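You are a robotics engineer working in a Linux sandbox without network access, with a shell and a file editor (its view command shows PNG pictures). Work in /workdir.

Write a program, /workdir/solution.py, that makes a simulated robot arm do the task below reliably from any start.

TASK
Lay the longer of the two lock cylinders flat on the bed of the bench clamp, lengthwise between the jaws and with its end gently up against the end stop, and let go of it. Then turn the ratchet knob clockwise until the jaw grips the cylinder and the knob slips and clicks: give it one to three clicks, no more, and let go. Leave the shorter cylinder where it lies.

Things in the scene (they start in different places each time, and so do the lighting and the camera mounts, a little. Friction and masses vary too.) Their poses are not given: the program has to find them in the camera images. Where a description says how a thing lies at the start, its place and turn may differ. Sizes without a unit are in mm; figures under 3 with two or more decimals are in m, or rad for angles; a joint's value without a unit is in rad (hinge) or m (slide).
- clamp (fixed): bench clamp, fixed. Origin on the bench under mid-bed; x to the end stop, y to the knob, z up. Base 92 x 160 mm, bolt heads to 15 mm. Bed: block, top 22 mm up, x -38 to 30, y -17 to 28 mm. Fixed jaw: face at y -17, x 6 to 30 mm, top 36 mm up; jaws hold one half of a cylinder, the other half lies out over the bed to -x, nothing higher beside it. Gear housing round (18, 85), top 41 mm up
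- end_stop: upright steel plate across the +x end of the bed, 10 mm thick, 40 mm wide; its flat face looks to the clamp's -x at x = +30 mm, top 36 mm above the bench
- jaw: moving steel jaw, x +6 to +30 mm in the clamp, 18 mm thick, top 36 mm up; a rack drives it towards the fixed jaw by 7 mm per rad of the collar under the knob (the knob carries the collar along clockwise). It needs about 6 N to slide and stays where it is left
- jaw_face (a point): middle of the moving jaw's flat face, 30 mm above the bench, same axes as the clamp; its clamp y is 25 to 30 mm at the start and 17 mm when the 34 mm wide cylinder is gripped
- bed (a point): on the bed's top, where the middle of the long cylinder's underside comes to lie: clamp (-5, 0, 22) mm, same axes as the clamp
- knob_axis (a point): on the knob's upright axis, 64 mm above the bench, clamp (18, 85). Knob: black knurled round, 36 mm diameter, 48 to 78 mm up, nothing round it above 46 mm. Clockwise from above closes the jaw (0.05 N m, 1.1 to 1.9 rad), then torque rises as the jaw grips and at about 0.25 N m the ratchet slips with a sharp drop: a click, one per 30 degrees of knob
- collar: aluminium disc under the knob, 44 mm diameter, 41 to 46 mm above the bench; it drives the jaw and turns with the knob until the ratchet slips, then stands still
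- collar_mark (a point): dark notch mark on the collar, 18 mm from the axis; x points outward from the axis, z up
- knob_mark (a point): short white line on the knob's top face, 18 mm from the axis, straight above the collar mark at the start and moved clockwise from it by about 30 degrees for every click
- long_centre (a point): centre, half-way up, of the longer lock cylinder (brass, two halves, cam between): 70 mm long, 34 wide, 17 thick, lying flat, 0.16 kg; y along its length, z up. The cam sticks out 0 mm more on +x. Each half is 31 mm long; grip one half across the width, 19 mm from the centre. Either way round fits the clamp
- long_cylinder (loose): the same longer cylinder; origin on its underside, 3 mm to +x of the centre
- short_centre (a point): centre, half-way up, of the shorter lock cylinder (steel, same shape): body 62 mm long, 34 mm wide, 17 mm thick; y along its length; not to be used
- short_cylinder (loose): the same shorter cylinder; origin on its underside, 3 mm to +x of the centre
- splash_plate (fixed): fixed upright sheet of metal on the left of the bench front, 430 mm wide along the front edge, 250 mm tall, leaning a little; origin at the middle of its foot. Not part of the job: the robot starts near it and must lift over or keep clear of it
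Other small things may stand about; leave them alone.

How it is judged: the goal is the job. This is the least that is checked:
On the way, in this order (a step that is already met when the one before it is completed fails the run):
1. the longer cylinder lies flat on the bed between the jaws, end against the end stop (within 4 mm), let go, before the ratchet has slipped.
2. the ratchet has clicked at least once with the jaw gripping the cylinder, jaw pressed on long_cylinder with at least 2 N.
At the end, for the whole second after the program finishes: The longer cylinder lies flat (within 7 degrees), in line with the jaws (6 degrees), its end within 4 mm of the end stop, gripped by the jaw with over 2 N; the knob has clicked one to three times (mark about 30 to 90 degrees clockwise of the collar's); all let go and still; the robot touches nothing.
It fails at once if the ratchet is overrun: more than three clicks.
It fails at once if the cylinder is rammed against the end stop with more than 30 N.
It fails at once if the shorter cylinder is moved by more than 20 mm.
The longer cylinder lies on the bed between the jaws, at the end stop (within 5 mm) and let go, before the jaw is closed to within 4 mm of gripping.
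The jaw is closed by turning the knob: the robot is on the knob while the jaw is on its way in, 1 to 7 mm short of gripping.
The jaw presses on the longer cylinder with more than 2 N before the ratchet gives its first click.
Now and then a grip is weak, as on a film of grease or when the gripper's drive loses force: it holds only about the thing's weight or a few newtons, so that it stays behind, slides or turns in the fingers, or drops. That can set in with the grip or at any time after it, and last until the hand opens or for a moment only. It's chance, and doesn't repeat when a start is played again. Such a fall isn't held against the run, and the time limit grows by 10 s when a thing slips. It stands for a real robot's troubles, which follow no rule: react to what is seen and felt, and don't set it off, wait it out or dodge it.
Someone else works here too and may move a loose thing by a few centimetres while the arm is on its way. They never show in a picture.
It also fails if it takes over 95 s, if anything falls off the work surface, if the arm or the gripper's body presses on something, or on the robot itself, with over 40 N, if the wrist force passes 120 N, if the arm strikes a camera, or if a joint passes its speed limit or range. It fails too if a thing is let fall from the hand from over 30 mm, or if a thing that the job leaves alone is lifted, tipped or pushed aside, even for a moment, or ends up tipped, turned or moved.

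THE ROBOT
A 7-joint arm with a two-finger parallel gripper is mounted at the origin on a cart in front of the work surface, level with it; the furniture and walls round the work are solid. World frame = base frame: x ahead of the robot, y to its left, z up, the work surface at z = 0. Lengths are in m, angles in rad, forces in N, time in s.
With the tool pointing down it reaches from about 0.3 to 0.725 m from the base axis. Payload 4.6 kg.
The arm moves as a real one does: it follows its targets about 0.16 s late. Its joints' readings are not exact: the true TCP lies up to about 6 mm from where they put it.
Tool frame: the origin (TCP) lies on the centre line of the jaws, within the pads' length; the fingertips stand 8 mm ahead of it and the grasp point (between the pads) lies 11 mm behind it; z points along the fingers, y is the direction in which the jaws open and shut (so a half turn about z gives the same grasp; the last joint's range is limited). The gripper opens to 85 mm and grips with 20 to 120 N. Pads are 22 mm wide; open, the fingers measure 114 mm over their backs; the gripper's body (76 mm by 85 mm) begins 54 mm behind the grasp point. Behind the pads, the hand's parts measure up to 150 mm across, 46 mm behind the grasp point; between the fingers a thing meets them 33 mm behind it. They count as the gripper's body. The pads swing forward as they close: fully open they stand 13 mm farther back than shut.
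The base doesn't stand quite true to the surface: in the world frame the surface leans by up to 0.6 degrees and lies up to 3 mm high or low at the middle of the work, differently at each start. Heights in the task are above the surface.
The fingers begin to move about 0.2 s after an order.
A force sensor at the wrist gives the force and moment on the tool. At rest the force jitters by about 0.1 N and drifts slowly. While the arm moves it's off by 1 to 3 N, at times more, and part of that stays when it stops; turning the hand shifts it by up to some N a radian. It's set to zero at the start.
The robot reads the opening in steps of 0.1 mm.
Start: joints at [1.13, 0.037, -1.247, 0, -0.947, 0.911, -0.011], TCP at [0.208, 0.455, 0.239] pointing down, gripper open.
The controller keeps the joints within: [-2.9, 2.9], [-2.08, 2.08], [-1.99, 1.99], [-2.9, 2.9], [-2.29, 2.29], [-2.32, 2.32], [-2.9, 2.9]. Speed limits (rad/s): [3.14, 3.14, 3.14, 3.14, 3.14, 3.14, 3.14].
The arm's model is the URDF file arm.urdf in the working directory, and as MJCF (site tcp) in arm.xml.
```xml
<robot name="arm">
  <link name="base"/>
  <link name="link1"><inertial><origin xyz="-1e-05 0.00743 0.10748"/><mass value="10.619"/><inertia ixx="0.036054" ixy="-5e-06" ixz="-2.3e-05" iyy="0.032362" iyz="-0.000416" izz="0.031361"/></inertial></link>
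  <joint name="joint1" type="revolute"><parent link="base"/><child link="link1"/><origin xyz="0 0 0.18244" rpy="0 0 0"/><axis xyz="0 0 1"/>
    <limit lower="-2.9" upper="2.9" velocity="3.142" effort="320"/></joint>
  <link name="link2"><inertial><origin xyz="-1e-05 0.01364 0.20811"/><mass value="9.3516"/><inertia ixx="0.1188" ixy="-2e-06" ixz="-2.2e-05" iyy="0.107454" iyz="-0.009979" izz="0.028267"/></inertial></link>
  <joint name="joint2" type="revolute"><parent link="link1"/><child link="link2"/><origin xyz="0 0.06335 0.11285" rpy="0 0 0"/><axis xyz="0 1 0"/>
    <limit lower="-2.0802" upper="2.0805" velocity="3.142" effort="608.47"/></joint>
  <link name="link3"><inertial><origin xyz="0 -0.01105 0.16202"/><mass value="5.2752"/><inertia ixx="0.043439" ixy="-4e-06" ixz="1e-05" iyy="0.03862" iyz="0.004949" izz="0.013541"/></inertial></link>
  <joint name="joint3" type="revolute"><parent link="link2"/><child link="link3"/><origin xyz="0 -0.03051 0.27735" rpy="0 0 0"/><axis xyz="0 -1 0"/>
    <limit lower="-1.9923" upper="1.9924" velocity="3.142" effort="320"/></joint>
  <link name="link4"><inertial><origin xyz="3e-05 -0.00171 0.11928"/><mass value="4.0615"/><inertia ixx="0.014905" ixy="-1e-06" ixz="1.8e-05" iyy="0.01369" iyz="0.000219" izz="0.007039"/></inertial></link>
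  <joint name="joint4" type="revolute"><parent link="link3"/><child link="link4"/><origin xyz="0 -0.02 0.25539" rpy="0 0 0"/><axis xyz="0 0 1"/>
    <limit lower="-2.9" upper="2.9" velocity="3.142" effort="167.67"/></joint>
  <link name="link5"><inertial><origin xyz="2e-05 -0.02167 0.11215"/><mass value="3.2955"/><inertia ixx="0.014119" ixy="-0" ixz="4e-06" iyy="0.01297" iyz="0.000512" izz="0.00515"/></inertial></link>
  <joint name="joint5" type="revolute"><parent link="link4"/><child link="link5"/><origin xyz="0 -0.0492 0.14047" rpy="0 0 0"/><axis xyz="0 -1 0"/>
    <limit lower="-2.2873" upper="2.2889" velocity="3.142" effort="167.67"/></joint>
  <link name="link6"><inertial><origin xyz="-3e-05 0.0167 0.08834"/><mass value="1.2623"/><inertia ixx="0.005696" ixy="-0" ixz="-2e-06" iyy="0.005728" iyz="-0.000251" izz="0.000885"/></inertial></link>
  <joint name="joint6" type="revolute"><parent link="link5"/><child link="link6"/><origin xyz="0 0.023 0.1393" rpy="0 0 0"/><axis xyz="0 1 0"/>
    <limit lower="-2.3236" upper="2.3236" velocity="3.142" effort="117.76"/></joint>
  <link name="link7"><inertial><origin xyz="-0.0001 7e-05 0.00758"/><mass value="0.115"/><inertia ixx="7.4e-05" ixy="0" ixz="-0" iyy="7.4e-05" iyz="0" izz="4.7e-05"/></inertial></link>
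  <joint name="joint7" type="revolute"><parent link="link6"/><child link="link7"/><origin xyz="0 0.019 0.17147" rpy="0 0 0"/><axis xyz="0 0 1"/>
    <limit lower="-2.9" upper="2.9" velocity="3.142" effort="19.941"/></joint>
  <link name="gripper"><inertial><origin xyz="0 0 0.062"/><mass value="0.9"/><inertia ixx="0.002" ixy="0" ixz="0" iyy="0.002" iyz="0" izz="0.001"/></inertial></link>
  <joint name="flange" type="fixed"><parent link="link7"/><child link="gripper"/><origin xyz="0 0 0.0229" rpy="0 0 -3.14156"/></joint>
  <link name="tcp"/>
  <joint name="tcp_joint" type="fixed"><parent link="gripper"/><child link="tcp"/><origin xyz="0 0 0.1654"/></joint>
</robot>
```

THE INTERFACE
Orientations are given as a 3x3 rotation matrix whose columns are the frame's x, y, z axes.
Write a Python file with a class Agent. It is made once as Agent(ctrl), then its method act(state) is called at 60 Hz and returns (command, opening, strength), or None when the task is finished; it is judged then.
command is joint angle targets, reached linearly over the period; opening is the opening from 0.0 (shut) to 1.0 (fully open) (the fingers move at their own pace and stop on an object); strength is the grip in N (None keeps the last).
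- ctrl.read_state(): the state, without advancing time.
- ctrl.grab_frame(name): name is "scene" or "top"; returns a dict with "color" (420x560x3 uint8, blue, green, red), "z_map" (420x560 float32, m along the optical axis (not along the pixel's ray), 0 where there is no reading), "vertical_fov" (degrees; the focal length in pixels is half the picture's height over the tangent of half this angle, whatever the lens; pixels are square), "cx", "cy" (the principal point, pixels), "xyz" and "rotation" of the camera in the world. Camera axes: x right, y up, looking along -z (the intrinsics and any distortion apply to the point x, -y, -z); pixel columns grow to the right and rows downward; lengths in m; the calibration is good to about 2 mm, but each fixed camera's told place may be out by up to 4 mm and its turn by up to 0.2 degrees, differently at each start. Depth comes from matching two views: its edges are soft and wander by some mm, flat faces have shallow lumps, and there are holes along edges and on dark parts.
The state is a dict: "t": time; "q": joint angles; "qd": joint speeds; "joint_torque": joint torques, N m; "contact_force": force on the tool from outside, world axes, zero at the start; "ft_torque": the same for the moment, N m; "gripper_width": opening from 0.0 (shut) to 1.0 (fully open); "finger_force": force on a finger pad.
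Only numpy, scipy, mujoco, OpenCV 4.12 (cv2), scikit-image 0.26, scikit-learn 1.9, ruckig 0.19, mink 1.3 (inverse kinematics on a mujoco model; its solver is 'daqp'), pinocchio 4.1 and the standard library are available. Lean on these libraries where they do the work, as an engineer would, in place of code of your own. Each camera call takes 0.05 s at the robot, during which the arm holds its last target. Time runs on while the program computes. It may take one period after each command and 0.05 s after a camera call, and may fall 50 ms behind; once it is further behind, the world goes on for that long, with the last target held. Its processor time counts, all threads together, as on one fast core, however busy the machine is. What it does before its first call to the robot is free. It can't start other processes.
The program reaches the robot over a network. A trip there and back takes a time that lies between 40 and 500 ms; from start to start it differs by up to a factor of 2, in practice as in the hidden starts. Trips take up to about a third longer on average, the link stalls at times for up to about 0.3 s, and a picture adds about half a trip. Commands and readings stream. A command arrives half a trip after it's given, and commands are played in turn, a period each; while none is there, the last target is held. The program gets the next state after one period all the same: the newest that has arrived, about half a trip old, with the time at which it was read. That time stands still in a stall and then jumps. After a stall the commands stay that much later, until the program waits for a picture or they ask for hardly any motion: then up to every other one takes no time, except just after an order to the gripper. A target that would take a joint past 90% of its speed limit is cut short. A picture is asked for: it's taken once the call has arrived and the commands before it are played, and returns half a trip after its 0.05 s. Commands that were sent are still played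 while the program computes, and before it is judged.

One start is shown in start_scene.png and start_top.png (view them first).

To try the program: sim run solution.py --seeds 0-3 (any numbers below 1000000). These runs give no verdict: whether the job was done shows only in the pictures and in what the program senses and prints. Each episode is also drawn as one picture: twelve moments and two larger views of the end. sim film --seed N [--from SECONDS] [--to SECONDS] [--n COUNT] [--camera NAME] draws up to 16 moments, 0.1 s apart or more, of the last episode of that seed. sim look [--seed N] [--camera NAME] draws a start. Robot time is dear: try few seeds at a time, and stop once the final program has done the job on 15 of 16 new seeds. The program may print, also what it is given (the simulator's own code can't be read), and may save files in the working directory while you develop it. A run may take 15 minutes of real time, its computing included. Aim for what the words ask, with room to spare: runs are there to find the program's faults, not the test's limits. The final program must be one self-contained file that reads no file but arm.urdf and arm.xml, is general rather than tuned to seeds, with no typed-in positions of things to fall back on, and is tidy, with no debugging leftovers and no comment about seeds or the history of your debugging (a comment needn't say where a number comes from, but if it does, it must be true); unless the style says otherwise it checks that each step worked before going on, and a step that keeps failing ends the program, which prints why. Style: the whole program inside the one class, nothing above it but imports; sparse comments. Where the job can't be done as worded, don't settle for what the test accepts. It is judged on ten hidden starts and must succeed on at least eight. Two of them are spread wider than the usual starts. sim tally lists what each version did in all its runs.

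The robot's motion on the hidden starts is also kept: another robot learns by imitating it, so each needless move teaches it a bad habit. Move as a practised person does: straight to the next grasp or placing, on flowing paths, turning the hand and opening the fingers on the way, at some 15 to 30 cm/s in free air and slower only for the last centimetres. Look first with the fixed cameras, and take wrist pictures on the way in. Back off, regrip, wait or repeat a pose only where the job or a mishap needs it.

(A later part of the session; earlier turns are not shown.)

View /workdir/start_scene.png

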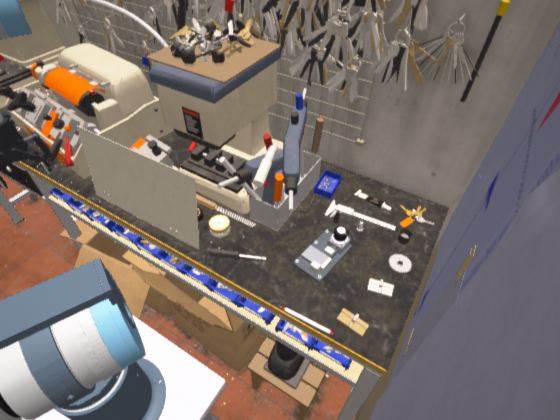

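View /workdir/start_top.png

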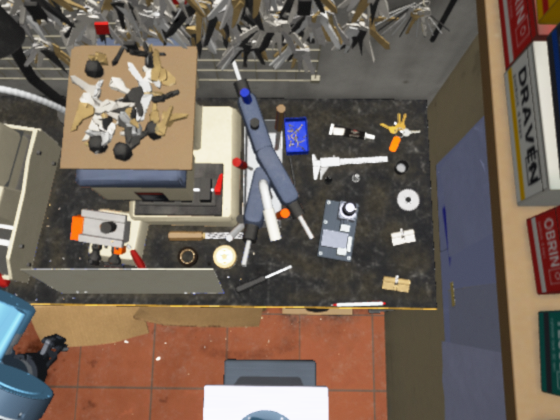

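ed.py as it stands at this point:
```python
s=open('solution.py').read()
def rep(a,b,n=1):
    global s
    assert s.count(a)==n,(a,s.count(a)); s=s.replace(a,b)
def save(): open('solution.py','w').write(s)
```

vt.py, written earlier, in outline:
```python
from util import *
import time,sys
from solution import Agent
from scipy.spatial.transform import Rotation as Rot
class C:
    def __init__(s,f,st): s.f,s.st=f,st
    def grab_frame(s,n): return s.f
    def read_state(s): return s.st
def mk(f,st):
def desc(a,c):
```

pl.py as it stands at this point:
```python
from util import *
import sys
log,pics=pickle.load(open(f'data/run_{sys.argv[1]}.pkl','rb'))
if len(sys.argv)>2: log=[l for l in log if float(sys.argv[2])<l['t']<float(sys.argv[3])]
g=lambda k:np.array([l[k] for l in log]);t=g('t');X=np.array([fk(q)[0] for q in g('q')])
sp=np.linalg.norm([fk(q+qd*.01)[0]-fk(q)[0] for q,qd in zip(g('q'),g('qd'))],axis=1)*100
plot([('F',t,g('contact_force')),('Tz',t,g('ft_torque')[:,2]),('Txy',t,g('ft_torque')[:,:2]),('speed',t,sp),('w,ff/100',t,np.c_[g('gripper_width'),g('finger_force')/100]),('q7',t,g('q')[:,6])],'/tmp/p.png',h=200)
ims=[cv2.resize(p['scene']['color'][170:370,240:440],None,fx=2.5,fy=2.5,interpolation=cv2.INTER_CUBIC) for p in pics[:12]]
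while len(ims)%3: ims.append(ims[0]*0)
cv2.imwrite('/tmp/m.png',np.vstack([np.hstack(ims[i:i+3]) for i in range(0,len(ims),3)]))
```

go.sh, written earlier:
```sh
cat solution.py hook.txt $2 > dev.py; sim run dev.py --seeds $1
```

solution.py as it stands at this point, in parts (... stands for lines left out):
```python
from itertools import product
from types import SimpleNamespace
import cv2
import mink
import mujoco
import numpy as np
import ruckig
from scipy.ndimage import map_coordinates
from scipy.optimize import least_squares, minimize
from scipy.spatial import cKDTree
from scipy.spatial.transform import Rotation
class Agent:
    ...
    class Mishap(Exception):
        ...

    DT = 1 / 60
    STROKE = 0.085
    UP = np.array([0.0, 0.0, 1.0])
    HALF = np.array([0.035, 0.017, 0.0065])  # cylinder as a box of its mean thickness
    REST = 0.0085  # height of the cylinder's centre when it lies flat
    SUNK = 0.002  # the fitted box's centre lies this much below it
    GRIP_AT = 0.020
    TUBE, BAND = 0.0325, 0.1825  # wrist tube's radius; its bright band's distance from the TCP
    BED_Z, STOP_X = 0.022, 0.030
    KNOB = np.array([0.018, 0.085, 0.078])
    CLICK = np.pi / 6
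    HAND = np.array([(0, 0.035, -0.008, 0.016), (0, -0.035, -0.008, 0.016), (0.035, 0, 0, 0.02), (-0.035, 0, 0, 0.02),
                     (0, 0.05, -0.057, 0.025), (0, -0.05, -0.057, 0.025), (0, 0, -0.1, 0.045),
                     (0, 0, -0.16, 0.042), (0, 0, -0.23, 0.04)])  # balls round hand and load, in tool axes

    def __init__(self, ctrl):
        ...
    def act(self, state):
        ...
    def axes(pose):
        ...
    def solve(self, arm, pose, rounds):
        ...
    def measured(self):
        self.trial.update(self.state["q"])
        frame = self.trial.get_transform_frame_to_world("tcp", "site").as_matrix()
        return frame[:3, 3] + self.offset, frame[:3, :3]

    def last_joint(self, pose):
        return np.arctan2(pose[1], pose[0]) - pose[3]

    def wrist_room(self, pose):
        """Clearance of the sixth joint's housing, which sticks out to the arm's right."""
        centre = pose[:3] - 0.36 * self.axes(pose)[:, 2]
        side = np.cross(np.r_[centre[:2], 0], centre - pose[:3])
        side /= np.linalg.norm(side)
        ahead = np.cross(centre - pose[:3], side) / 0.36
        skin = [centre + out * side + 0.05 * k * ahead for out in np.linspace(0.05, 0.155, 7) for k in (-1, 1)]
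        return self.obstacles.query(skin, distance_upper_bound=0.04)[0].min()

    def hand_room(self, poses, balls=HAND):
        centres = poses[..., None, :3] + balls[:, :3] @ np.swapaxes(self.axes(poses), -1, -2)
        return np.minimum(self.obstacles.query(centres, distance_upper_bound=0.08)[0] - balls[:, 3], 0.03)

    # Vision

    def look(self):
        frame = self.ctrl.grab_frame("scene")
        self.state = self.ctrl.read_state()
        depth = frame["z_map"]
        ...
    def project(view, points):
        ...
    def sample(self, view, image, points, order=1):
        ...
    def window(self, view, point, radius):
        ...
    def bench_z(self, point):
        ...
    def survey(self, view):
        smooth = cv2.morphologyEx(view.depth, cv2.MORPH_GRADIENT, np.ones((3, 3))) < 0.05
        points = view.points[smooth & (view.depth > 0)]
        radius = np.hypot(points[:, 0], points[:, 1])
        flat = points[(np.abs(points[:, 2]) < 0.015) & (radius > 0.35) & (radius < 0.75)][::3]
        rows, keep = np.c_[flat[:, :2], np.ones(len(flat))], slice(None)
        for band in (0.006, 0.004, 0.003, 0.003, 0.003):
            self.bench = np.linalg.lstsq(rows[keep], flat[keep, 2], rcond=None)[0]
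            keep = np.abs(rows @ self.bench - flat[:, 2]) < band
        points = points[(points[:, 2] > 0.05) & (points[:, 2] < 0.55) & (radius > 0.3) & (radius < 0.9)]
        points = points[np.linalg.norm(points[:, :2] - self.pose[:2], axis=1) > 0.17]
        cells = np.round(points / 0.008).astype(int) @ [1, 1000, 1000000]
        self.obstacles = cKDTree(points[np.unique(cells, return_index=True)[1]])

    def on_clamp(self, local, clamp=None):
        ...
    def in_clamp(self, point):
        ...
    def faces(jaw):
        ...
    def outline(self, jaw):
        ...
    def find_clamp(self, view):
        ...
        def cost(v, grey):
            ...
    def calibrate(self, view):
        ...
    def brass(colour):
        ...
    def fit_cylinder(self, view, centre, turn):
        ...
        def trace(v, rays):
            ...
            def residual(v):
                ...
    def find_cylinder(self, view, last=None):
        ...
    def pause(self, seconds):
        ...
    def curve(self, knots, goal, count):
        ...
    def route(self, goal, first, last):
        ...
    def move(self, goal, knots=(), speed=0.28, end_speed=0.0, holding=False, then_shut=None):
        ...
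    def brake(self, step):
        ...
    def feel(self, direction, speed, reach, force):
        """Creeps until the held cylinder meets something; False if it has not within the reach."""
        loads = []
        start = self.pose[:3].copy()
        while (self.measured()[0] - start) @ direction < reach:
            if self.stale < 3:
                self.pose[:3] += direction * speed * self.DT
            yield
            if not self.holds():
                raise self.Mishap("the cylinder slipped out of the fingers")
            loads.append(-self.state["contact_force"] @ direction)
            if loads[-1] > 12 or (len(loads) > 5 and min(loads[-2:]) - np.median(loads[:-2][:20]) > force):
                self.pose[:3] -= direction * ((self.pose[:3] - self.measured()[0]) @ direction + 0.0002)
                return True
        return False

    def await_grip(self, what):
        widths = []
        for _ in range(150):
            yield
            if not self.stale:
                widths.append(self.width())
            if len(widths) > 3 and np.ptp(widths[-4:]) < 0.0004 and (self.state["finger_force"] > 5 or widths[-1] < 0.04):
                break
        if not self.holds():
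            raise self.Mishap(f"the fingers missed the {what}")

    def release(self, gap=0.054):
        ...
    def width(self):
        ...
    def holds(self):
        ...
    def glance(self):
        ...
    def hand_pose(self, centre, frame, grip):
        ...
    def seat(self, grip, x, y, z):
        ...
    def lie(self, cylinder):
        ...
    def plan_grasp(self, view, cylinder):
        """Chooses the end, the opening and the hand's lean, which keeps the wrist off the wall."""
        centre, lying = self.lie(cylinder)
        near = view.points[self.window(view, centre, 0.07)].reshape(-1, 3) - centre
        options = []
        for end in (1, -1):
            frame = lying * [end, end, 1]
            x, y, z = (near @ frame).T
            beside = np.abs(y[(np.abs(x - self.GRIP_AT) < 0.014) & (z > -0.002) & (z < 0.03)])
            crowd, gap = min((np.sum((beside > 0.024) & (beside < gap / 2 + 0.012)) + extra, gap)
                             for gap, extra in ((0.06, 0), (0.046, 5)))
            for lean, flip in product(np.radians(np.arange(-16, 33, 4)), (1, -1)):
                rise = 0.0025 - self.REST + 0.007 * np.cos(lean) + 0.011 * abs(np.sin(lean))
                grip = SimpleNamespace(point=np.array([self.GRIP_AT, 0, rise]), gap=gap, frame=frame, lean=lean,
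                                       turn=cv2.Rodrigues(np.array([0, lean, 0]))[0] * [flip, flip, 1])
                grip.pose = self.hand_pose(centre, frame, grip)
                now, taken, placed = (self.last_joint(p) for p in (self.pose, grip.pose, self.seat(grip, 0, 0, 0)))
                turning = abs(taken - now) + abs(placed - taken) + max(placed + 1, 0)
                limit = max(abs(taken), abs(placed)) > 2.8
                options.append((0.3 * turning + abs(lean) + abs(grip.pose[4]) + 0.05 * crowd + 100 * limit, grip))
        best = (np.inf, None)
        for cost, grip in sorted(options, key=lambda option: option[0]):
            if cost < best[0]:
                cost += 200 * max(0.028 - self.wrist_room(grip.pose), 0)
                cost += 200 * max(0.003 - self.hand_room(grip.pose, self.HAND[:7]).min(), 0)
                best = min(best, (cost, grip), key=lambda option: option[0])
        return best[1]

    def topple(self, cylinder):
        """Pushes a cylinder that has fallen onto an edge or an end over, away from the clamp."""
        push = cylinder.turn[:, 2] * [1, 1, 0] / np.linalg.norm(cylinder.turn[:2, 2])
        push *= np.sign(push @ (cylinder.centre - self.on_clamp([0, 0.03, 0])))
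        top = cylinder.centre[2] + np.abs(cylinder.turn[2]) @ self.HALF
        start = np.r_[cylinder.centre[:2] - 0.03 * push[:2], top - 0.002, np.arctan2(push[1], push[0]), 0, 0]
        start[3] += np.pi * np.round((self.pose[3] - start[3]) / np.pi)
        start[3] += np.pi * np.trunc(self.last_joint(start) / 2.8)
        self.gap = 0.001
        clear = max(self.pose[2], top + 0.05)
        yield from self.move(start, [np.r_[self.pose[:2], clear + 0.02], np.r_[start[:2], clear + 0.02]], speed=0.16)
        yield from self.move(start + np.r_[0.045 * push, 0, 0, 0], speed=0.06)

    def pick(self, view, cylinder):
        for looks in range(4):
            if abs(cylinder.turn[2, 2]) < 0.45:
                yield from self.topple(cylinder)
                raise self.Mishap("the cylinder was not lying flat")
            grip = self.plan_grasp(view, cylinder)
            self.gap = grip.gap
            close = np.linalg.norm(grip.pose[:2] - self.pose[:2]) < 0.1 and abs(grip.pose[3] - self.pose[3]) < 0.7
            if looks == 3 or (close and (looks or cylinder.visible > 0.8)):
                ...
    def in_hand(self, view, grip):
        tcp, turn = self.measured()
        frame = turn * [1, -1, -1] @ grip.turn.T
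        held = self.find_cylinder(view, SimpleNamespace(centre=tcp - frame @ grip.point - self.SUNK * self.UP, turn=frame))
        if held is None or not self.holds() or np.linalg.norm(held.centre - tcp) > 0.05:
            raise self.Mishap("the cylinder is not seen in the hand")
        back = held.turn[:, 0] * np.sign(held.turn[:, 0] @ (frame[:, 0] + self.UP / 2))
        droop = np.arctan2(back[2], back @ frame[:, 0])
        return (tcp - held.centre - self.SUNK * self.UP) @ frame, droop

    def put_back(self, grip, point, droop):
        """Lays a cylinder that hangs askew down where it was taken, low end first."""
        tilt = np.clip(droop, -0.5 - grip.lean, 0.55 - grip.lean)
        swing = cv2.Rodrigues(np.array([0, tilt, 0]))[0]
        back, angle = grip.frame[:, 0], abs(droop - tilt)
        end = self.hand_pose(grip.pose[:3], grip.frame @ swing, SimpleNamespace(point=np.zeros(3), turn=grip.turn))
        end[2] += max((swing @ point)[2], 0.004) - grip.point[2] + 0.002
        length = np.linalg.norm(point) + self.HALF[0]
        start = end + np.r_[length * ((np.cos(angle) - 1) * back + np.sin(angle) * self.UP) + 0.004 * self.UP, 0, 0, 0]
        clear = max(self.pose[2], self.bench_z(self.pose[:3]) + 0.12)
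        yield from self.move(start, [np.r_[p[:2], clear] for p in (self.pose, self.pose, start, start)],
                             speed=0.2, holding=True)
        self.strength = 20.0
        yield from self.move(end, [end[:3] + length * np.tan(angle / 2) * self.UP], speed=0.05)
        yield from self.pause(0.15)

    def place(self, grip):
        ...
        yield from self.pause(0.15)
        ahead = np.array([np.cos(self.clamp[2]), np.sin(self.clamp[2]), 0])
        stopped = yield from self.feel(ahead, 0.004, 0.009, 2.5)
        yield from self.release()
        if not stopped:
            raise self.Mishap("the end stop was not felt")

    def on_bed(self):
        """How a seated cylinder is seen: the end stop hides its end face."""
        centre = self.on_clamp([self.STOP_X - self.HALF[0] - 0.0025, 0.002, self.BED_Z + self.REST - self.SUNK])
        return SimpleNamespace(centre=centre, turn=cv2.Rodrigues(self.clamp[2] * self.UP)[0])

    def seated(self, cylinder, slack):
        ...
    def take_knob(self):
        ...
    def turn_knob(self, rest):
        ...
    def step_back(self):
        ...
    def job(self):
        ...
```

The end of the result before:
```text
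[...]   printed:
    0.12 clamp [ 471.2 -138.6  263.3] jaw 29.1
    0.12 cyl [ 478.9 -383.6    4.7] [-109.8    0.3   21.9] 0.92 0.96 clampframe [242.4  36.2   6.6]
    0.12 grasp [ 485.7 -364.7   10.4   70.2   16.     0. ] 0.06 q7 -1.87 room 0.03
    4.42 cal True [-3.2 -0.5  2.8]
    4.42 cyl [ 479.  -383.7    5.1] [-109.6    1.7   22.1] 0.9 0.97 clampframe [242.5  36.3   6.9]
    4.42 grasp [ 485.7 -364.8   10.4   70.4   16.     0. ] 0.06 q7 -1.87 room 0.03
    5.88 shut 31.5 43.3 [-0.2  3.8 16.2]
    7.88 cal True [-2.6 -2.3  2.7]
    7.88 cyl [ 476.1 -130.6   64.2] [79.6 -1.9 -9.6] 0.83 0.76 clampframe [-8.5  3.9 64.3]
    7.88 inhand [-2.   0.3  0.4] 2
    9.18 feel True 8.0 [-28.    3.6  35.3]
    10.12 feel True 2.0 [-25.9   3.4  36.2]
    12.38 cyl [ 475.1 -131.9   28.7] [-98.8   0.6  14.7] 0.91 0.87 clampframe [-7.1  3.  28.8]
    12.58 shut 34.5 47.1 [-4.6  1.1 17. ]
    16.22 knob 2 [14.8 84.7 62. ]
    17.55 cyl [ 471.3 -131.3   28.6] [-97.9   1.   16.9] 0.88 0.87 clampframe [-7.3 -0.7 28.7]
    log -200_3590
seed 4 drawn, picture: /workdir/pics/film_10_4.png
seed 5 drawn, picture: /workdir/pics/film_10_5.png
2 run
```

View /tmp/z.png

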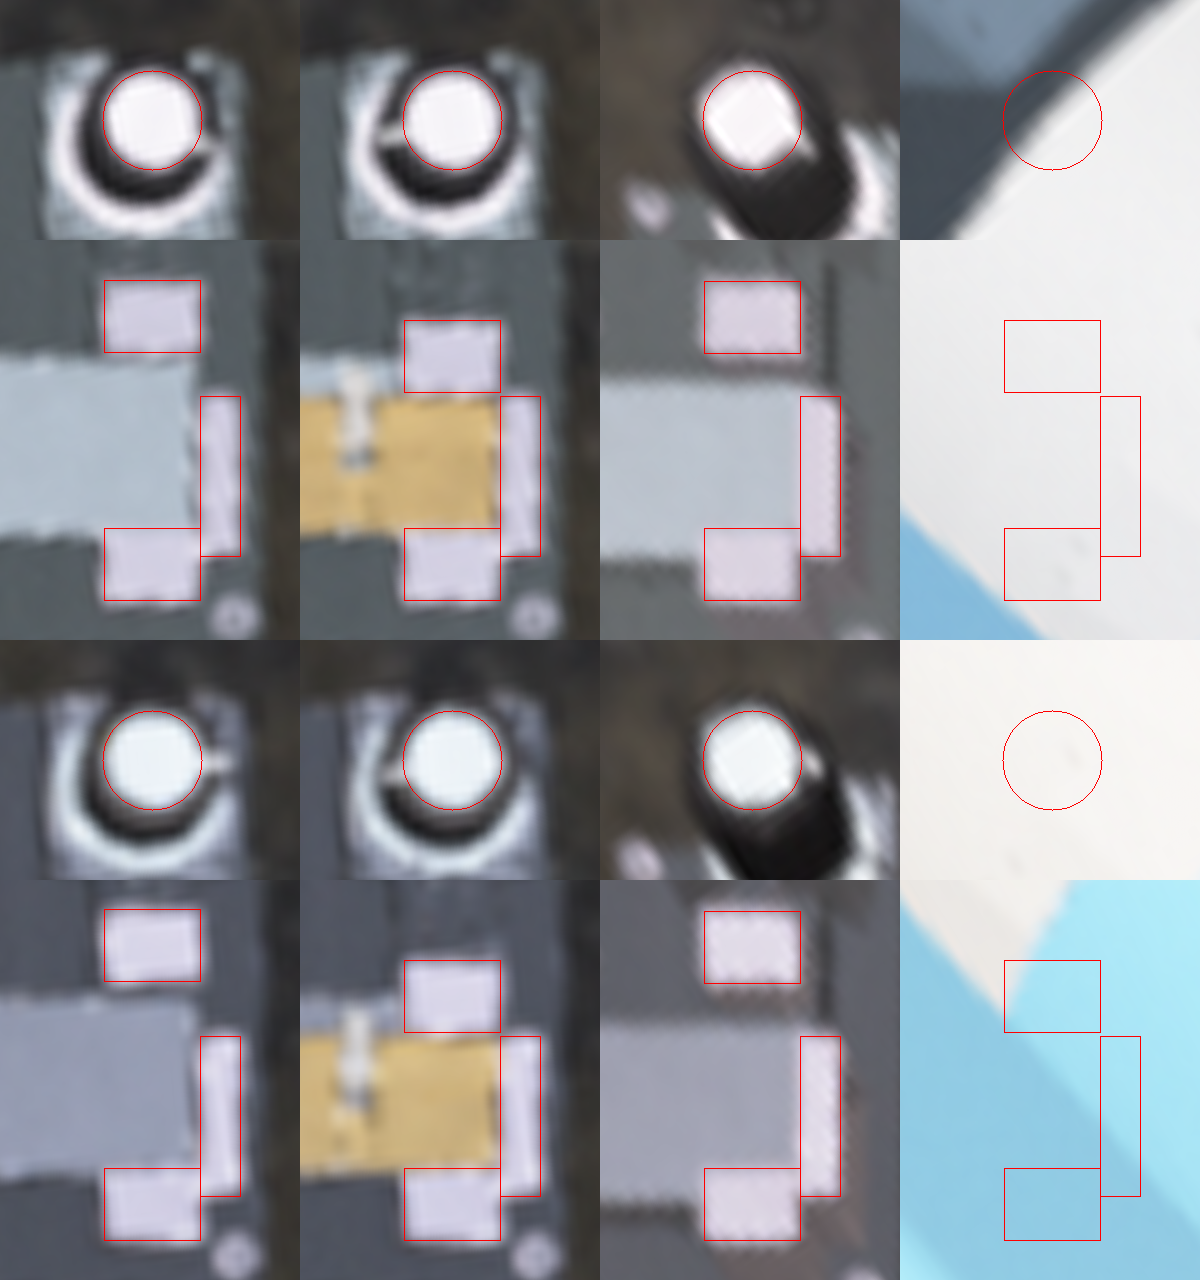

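```bash
cd /workdir; bash go.sh 6-11 | grep -v drawn
```

```text
seed 6: ran (19.39 s, 0.18 s of it while the program computed)
  peaks (forces smoothed over 0.04 s; joint_speed as a share of its limit): {'wrist_N': 21.13, 'joint_speed': 0.38}
  printed:
    0.11 clamp [ 495.  -139.6  266.2] jaw 24.9
    0.11 cyl [ 600.1 -360.1   14.1] [ 95.8   0.9 -16.6] 0.85 0.98 clampframe [213.  119.5   7.1]
    0.11 grasp [ 598.1 -340.2   19.3   95.8   16.     0. ] 0.06 q7 -2.19 room inf
    4.67 cal True [-2.   0.8  7.6]
    4.67 cyl [ 601.  -359.9   14.3] [95.6  1.4 -9.8] 0.82 0.97 clampframe [212.8 120.4   7.4]
    4.67 grasp [ 599.1 -340.    19.2   95.6   16.     0. ] 0.06 q7 -2.18 room inf
    6.17 shut 31.8 43.6 [-2.1  2.6 11.3]
    8.12 cal True [-1.  -0.7  7. ]
    8.12 cyl [ 500.7 -130.3   71.6] [ 83.9   1.  -20.8] 0.86 0.76 clampframe [-9.6  5.1 63.3]
    8.12 inhand [-2.7  1.2  0.9] -1
    9.57 feel True 9.8 [-28.    3.6  34.3]
    10.79 feel True 2.8 [-25.    3.3  35.3]
    13.25 cyl [ 499.3 -133.1   36.4] [-95.9  -1.2  14.5] 0.9 0.87 clampframe [-6.8  3.9 28.2]
    13.43 shut 34.5 46.9 [-8.5  2.1 20. ]
    16.58 knob 2 [17.2 84.3 61.9]
    18.06 cyl [ 494.8 -132.4   36.4] [-94.4   0.7  21.6] 0.89 0.87 clampframe [-7.2 -0.7 28.1]
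    log -12_3535
seed 7: stopped at 3.85 s: the arm or the gripper's body pressed on something with over 40 N (arm wrist1 on film_panel_c0) (3.85 s, 0.17 s of it while the program computed)
  peaks (forces smoothed over 0.04 s; joint_speed as a share of its limit): {'wrist_N': 6.2, 'joint_speed': 0.24}
  printed:
    0.11 clamp [ 456.8 -141.3  261. ] jaw 28.2
    0.11 cyl [ 555.4 -392.1    4.4] [103.8  -0.4 -18.9] 0.9 0.95 clampframe [232.2 136.8   5.9]
    0.11 grasp [ 560.1 -411.5   10.7  -76.2   16.     0. ] 0.06 q7 0.7 room inf
seed 8: ran (22.03 s, 0.22 s of it while the program computed)
  peaks (forces smoothed over 0.04 s; joint_speed as a share of its limit): {'wrist_N': 19.58, 'joint_speed': 0.38}; upsets: ['long_cylinder was moved 16 mm at 3.7 s']
  printed:
    0.12 clamp [ 444.1 -133.   278.9] jaw 25.3
    0.12 cyl [ 477.9 -357.3   10.2] [-103.9   -0.2   15.8] 0.92 0.95 clampframe [226.8  -1.1   6.2]
    0.12 grasp [ 482.7 -337.8   15.6   76.1   12.     0. ] 0.06 q7 -1.94 room inf
    4.36 cal True [-3.1 -4.9  5.4]
    4.36 cyl [ 486.7 -344.2   10.5] [-103.2    0.3   16.9] 0.93 0.94 clampframe [215.2   9.6   6.5]
    4.36 grasp [ 491.3 -324.7   14.9   76.8    8.     0. ] 0.06 q7 -1.92 room 0.028
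    5.87 shut 32.0 43.0 [-2.2  2.7 19. ]
    Recovering: the cylinder slipped out of the fingers
    8.20 cal True [-2.1 -6.1  4.7]
    8.20 cyl [ 484.5 -343.5   10.8] [-98.6  -0.7  18.2] 0.92 0.96 clampframe [214.2   7.6   6.9]
    8.20 grasp [ 487.5 -323.7   14.9   81.4    8.     0. ] 0.06 q7 -2.01 room 0.03
    9.72 shut 31.9 43.0 [-0.7  3.3 18. ]
    11.71 cal True [-1.3 -7.1  5.4]
    11.71 cyl [ 447.5 -124.2   69.5] [ 98.8   0.7 -13.8] 0.84 0.66 clampframe [-8.2  4.7 66. ]
    11.71 inhand [-0.7  1.  -0.1] -1
    12.88 feel True 7.3 [-28.1   3.7  34.9]
    14.01 feel True 2.8 [-25.1   3.3  36. ]
    16.19 cyl [ 446.9 -126.6   32.6] [-80.7  -0.8  13.3] 0.89 0.89 clampframe [-5.8  3.7 29.1]
    16.35 shut 34.5 47.1 [-3.4  1.1 17.6]
    19.38 knob 2 [15.8 84.1 62.1]
    20.71 cyl [ 443.3 -126.2   32.6] [-85.9  -1.6  12.9] 0.85 0.89 clampframe [-6.8  0.2 29.1]
    log -377_3623
seed 9: ran (18.72 s, 0.28 s of it while the program computed)
  peaks (forces smoothed over 0.04 s; joint_speed as a share of its limit): {'wrist_N': 18.0, 'joint_speed': 0.38}; upsets: ['long_cylinder was moved 22 mm at 3.8 s']
  printed:
    0.11 clamp [ 494.3 -152.2  278.7] jaw 26.0
    0.11 cyl [ 524.1 -388.3   10. ] [-106.6    0.    19.3] 0.9 0.95 clampframe [238.   -6.    6.3]
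    0.11 grasp [ 529.8 -369.1   16.5   73.4   20.     0. ] 0.06 q7 -1.89 room inf
    4.42 cal True [-6.9 -0.5  4.2]
    4.42 cyl [ 505.1 -399.3   10. ] [-106.1    0.1   18.2] 0.89 0.95 clampframe [246.  -26.5   6.3]
    4.42 grasp [ 510.6 -380.1   16.6   74.    20.     0. ] 0.06 q7 -1.93 room 0.033
    6.04 shut 31.4 43.4 [-0.1  3.3 13.3]
    8.06 cal True [-5.7 -2.1  4.4]
    8.06 cyl [ 499.4 -145.    69.2] [98.5 -5.9  2.8] 0.82 0.71 clampframe [-6.3  6.1 65.6]
    8.06 inhand [ 0.6  2.6 -0.7] 6
    9.45 feel True 8.5 [-28.6   3.6  35.3]
    10.51 feel True 2.3 [-26.    3.3  36.4]
    12.97 cyl [ 496.4 -145.2   32.2] [-80.9  -0.4  18.1] 0.9 0.9 clampframe [-6.5  3.2 28.7]
    13.15 shut 34.5 46.8 [-5.2  1.9 16.4]
    16.06 knob 2 [17.  84.6 62. ]
    17.39 cyl [ 492.3 -145.1   31.7] [-82.8  -1.3  18.9] 0.88 0.89 clampframe [-7.3 -1.  28.1]
    log -204_3453
seed 10: ran (17.84 s, 0.17 s of it while the program computed)
  peaks (forces smoothed over 0.04 s; joint_speed as a share of its limit): {'wrist_N': 22.84, 'joint_speed': 0.38}
  printed:
    0.12 clamp [ 543.4 -192.   258.9] jaw 26.8
    0.12 cyl [ 415.4 -277.8   10.1] [ 94.1   0.9 -14.9] 0.91 0.96 clampframe [ 108.9 -109.     6.4]
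    0.12 grasp [ 414.  -257.8   13.2   94.1    0.     0. ] 0.06 q7 -2.2 room inf
    3.86 cal True [-1.7  0.7  4.2]
    3.86 cyl [ 415.8 -277.4   10.2] [ 95.    1.1 -18. ] 0.9 0.96 clampframe [ 108.5 -108.6    6.5]
    3.86 grasp [ 414.1 -257.5   13.2   95.     0.     0. ] 0.06 q7 -2.21 room inf
    5.69 shut 32.2 42.8 [-3.9  3.1 22.3]
    7.38 cal True [-1.9 -0.7  5.1]
    7.38 cyl [ 548.1 -184.6   71.7] [79.  -0.3 -8.3] 0.84 0.66 clampframe [-8.1  3.2 68.2]
    7.38 inhand [-1.   0.7 -2.1] 0
    8.60 feel True 9.0 [-28.    3.6  32.1]
    9.56 feel True 2.0 [-25.9   3.5  33. ]
    11.68 cyl [ 548.7 -185.5   31.7] [-100.7    1.    18.7] 0.91 0.85 clampframe [-7.4  4.  28.2]
    11.88 shut 34.6 46.5 [-8.5  2.5 21.1]
    15.10 knob 2 [14.2 83.  62.1]
    16.51 cyl [ 544.  -184.2   32.1] [-102.     2.6   19.5] 0.87 0.84 clampframe [-7.7 -0.9 28.6]
    log -319_3626
seed 11: ran (18.89 s, 0.19 s of it while the program computed)
  peaks (forces smoothed over 0.04 s; joint_speed as a share of its limit): {'wrist_N': 18.33, 'joint_speed': 0.43}
  printed:
    0.12 clamp [ 456.6 -190.   255.1] jaw 28.6
    0.12 cyl [ 447.2 -374.2    3.4] [107.9   0.3 -15. ] 0.91 0.96 clampframe [180.5  38.3   7.1]
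    0.12 grasp [ 441.  -355.2    8.5  107.9   16.     0. ] 0.06 q7 -2.56 room inf
    4.29 cal True [-4.9 -1.9  0. ]
    4.29 cyl [ 447.3 -374.4    3.4] [107.8   0.1 -14.6] 0.9 0.96 clampframe [180.6  38.5   7.1]
    4.29 grasp [ 441.2 -355.4    8.6  107.8   16.    -0. ] 0.06 q7 -2.56 room inf
    5.76 shut 31.8 43.2 [-0.8  3.6 15. ]
    7.68 cal True [-4.2 -3.2  0.5]
    7.68 cyl [ 464.8 -181.5   61.4] [ 76.8   1.4 -17.8] 0.86 0.77 clampframe [-10.3   5.7  65.9]
    7.68 inhand [-2.9  1.2  0.2] -1
    8.98 feel True 8.8 [-28.2   3.6  35.4]
    10.22 feel True 3.3 [-24.7   3.6  36.8]
    12.53 cyl [ 462.1 -184.4   23.9] [-104.4   -0.5   14.5] 0.92 0.87 clampframe [-6.8  3.8 28.3]
    12.68 shut 34.6 47.3 [-5.2  2.2 16. ]
    16.19 knob 2 [15.1 84.8 62.1]
    17.51 cyl [ 457.3 -182.7   24.2] [-106.5   -0.9   16. ] 0.9 0.86 clampframe [-7.2 -1.3 28.6]
    log -396_3530
6 run
```

```bash
cd /workdir; python - <<'E'
from ed import *
import ed
s=ed.s
i=s.index('    def wrist_room');j=s.index('    # Vision')
ed.s=s[:i]+'''    def wrist_room(self, pose):
        """Distance from the wall to the sixth joint's housing, which sticks out to the arm's right."""
        up = -self.axes(pose)[:, 2]
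        centre = pose[:3] + 0.36 * up
        side = np.cross(np.r_[centre[:2], 0], up)
        side /= np.linalg.norm(side)
        return centre[1] + 0.155 * side[1] - 0.05 * np.sqrt(1 - side[1] ** 2) - self.wall

    def hand_room(self, poses, balls=HAND):
        centres = poses[..., None, :3] + balls[:, :3] @ np.swapaxes(self.axes(poses), -1, -2)
        distance = np.minimum(self.obstacles.query(centres, distance_upper_bound=0.08)[0], centres[..., 1] - self.wall)
        return np.minimum(distance - balls[:, 3], 0.03)

'''+s[j:]
rep('''        self.obstacles = cKDTree(points[np.unique(cells, return_index=True)[1]])
''','''        points = points[np.unique(cells, return_index=True)[1]]
        self.obstacles = cKDTree(points)
        right = points[(points[:, 2] > 0.3) & (points[:, 1] < -0.25) & (points[:, 0] < 0.7), 1]
        self.wall = np.percentile(right, 90) if len(right) > 100 else -np.inf
''')
rep("200 * max(0.028 - self.wrist_room(grip.pose), 0)","300 * max(0.02 - self.wrist_room(grip.pose), 0)")
s=ed.s
i=s.index('    def topple');j=s.index('    def pick')
ed.s=s[:i]+'''    def topple(self, cylinder):
        """Pushes over a cylinder that has fallen onto an edge or an end, toward the open bench."""
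        push = cylinder.turn[:, 2] * [1, 1, 0] / np.linalg.norm(cylinder.turn[:2, 2])
        push *= np.sign(push @ (self.on_clamp([0.13, 0, 0]) - cylinder.centre))
        top = cylinder.centre[2] + np.abs(cylinder.turn[2]) @ self.HALF
        start = np.r_[cylinder.centre[:2] - 0.032 * push[:2], top - 0.002, np.pi / 2, 0, 0]
        stroke = np.r_[0.045 * push, 0, 0, 0]
        while min(self.wrist_room(start), self.wrist_room(start + stroke)) < 0.02 and start[4] < 0.6:
            start[4] += 0.05
        if np.sin(self.pose[3]) < 0:
            start[3:] *= -1
        self.gap = 0.001
        clear = max(self.pose[2], top + 0.05)
        yield from self.move(start, [np.r_[p[:2], clear] for p in (self.pose, start, start)], speed=0.16)
        yield from self.move(start + stroke, speed=0.06)

'''+s[j:]
s=ed.s
i=s.index('    def place');j=s.index('    def on_bed')
ed.s=s[:i]+'''    def lower(self, grip):
        yield from self.move(self.seat(grip, -0.003, self.CLEAR, 0.003), speed=0.08, end_speed=0.006, holding=True)
        if not (yield from self.feel(-self.UP, 0.006, 0.011, 2.5)):
            raise self.Mishap("the cylinder did not meet the bed")
        self.pose[2] += 0.0008
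        yield from self.pause(0.12)
        ahead = np.array([np.cos(self.clamp[2]), np.sin(self.clamp[2]), 0])
        stopped = yield from self.feel(ahead, 0.004, 0.009, 2.5)
        yield from self.release()
        if not stopped:
            raise self.Mishap("the end stop was not felt")

    def place(self, grip):
        point, droop = grip.point, 0.0
        for _ in range(2):
            try:
                above = self.seat(grip, -0.004, self.CLEAR, 0.036)
                lift = np.clip(np.linalg.norm(above[:2] - self.pose[:2]), 0.03, 0.075)
                yield from self.move(above, self.route(above, lift * self.UP, (lift - 0.04) / 2 * self.UP), holding=True)
                point, droop = self.in_hand((yield from self.glance()), grip)
                shift = point - grip.point
                if abs(droop) > 0.21 or not -0.009 < shift[0] < 0.012 or abs(shift[2]) > 0.007:
                    break
                grip.point += (shift - np.clip(shift, [-0.003, 0, -0.001], [0, 0, 0.001])) * [1, 0, 1]
                return (yield from self.lower(grip))
            except self.Mishap as why:
                if self.gap or not self.holds():
                    raise
                print(f"Recovering: {why}")
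        yield from self.put_back(grip, point, droop)
        raise self.Mishap("the cylinder did not sit right in the fingers")

'''+s[j:]
rep('''        if held is None or not self.holds() or np.linalg.norm(held.centre - tcp) > 0.05:
            raise self.Mishap("the cylinder is not seen in the hand")
''','''        if not self.holds():
            raise self.Mishap("the cylinder slipped out of the fingers")
        if held is None or np.linalg.norm(held.centre - tcp) > 0.05:
            return np.array([0, 0, self.GRIP_AT]), np.pi / 2  # hanging down, hidden by the near finger
''')
rep("tilt = np.clip(droop, -0.5 - grip.lean, 0.55 - grip.lean)","tilt = max(min(droop, 0.55 - grip.lean), 0)")
rep("    GRIP_AT = 0.020\n","    GRIP_AT = 0.020\n    CLEAR = 0.0035  # room left to the fixed jaw when laying it down\n")
save()
E
python - <<'E'
from vt import *
for fn in sorted(glob.glob('data/run_*')):
    log,pics=pickle.load(open(fn,'rb'))
    a=mk(pics[0]['scene'],pics[0]['st']);v=a.look();a.survey(v);a.find_clamp(v);c=a.find_cylinder(v);t=time.time();g=a.plan_grasp(v,c);t=time.time()-t
    r=[]
    for l in log[::3]:
        fk(l['q']);b=M.body('link6').id;ax=D.xmat[b].reshape(3,3)[:,1];e=D.xpos[b]-.135*ax+l['off'];r.append((e[1]-.05*np.sqrt(1-ax[1]**2)-a.wall,a.wrist_room(l['p'])))
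    print(fn,round(a.wall,4),np.min(r,0),round(np.degrees(g.lean)),round(a.wrist_room(g.pose),3),round(t,3), 'q range',np.abs([l['q'] for l in log]).max(0).round(2))
E
python pl.py -319_3626
```

View /tmp/p.png

```text
data/run_-12_3535.pkl -0.4463 [0.0438 0.0439] 16 0.044 0.01 q range [1.13 0.58 1.6  0.28 1.2  0.97 1.99]
data/run_-200_3590.pkl -0.4514 [0.02   0.0218] 16 0.022 0.01 q range [1.13 0.47 1.73 0.29 1.21 0.91 1.75]
data/run_-204_3453.pkl -0.445 [0.0232 0.0253] 20 0.035 0.009 q range [1.13 0.5  1.74 0.36 1.23 0.91 1.99]
data/run_-22_3607.pkl -0.4494 [0.0268 0.0283] 16 0.028 0.009 q range [1.13 0.39 1.93 0.28 1.19 0.91 2.02]
data/run_-240_3833.pkl -0.4525 [0.0095 0.0092] 8 0.039 0.008 q range [1.13 0.54 1.81 0.05 1.22 0.91 2.08]
data/run_-272_3719.pkl -0.4491 [0.0174 0.0172] 8 0.02 0.01 q range [1.13 0.48 1.86 0.13 1.21 0.91 2.33]
data/run_-296_3864.pkl -0.4493 [0.0319 0.0325] 16 0.041 0.007 q range [1.13 0.64 1.51 0.28 1.21 0.91 1.75]
data/run_-319_3626.pkl -0.4487 [0.0345 0.0332] 0 0.033 0.009 q range [1.13 0.62 1.84 0.   1.21 0.95 2.23]
data/run_-377_3623.pkl -0.4505 [0.0147 0.0152] 12 0.026 0.008 q range [1.13 0.39 1.81 0.21 1.22 0.91 1.98]
data/run_-396_3530.pkl -0.4476 [0.0279 0.0302] 16 0.03 0.01 q range [1.13 0.48 1.93 0.28 1.21 0.91 2.35]
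data/run_-83_3561.pkl -0.4482 [0.0402 0.0392] 0 0.039 0.01 q range [1.13 0.52 1.86 0.   1.22 0.91 2.46]
```

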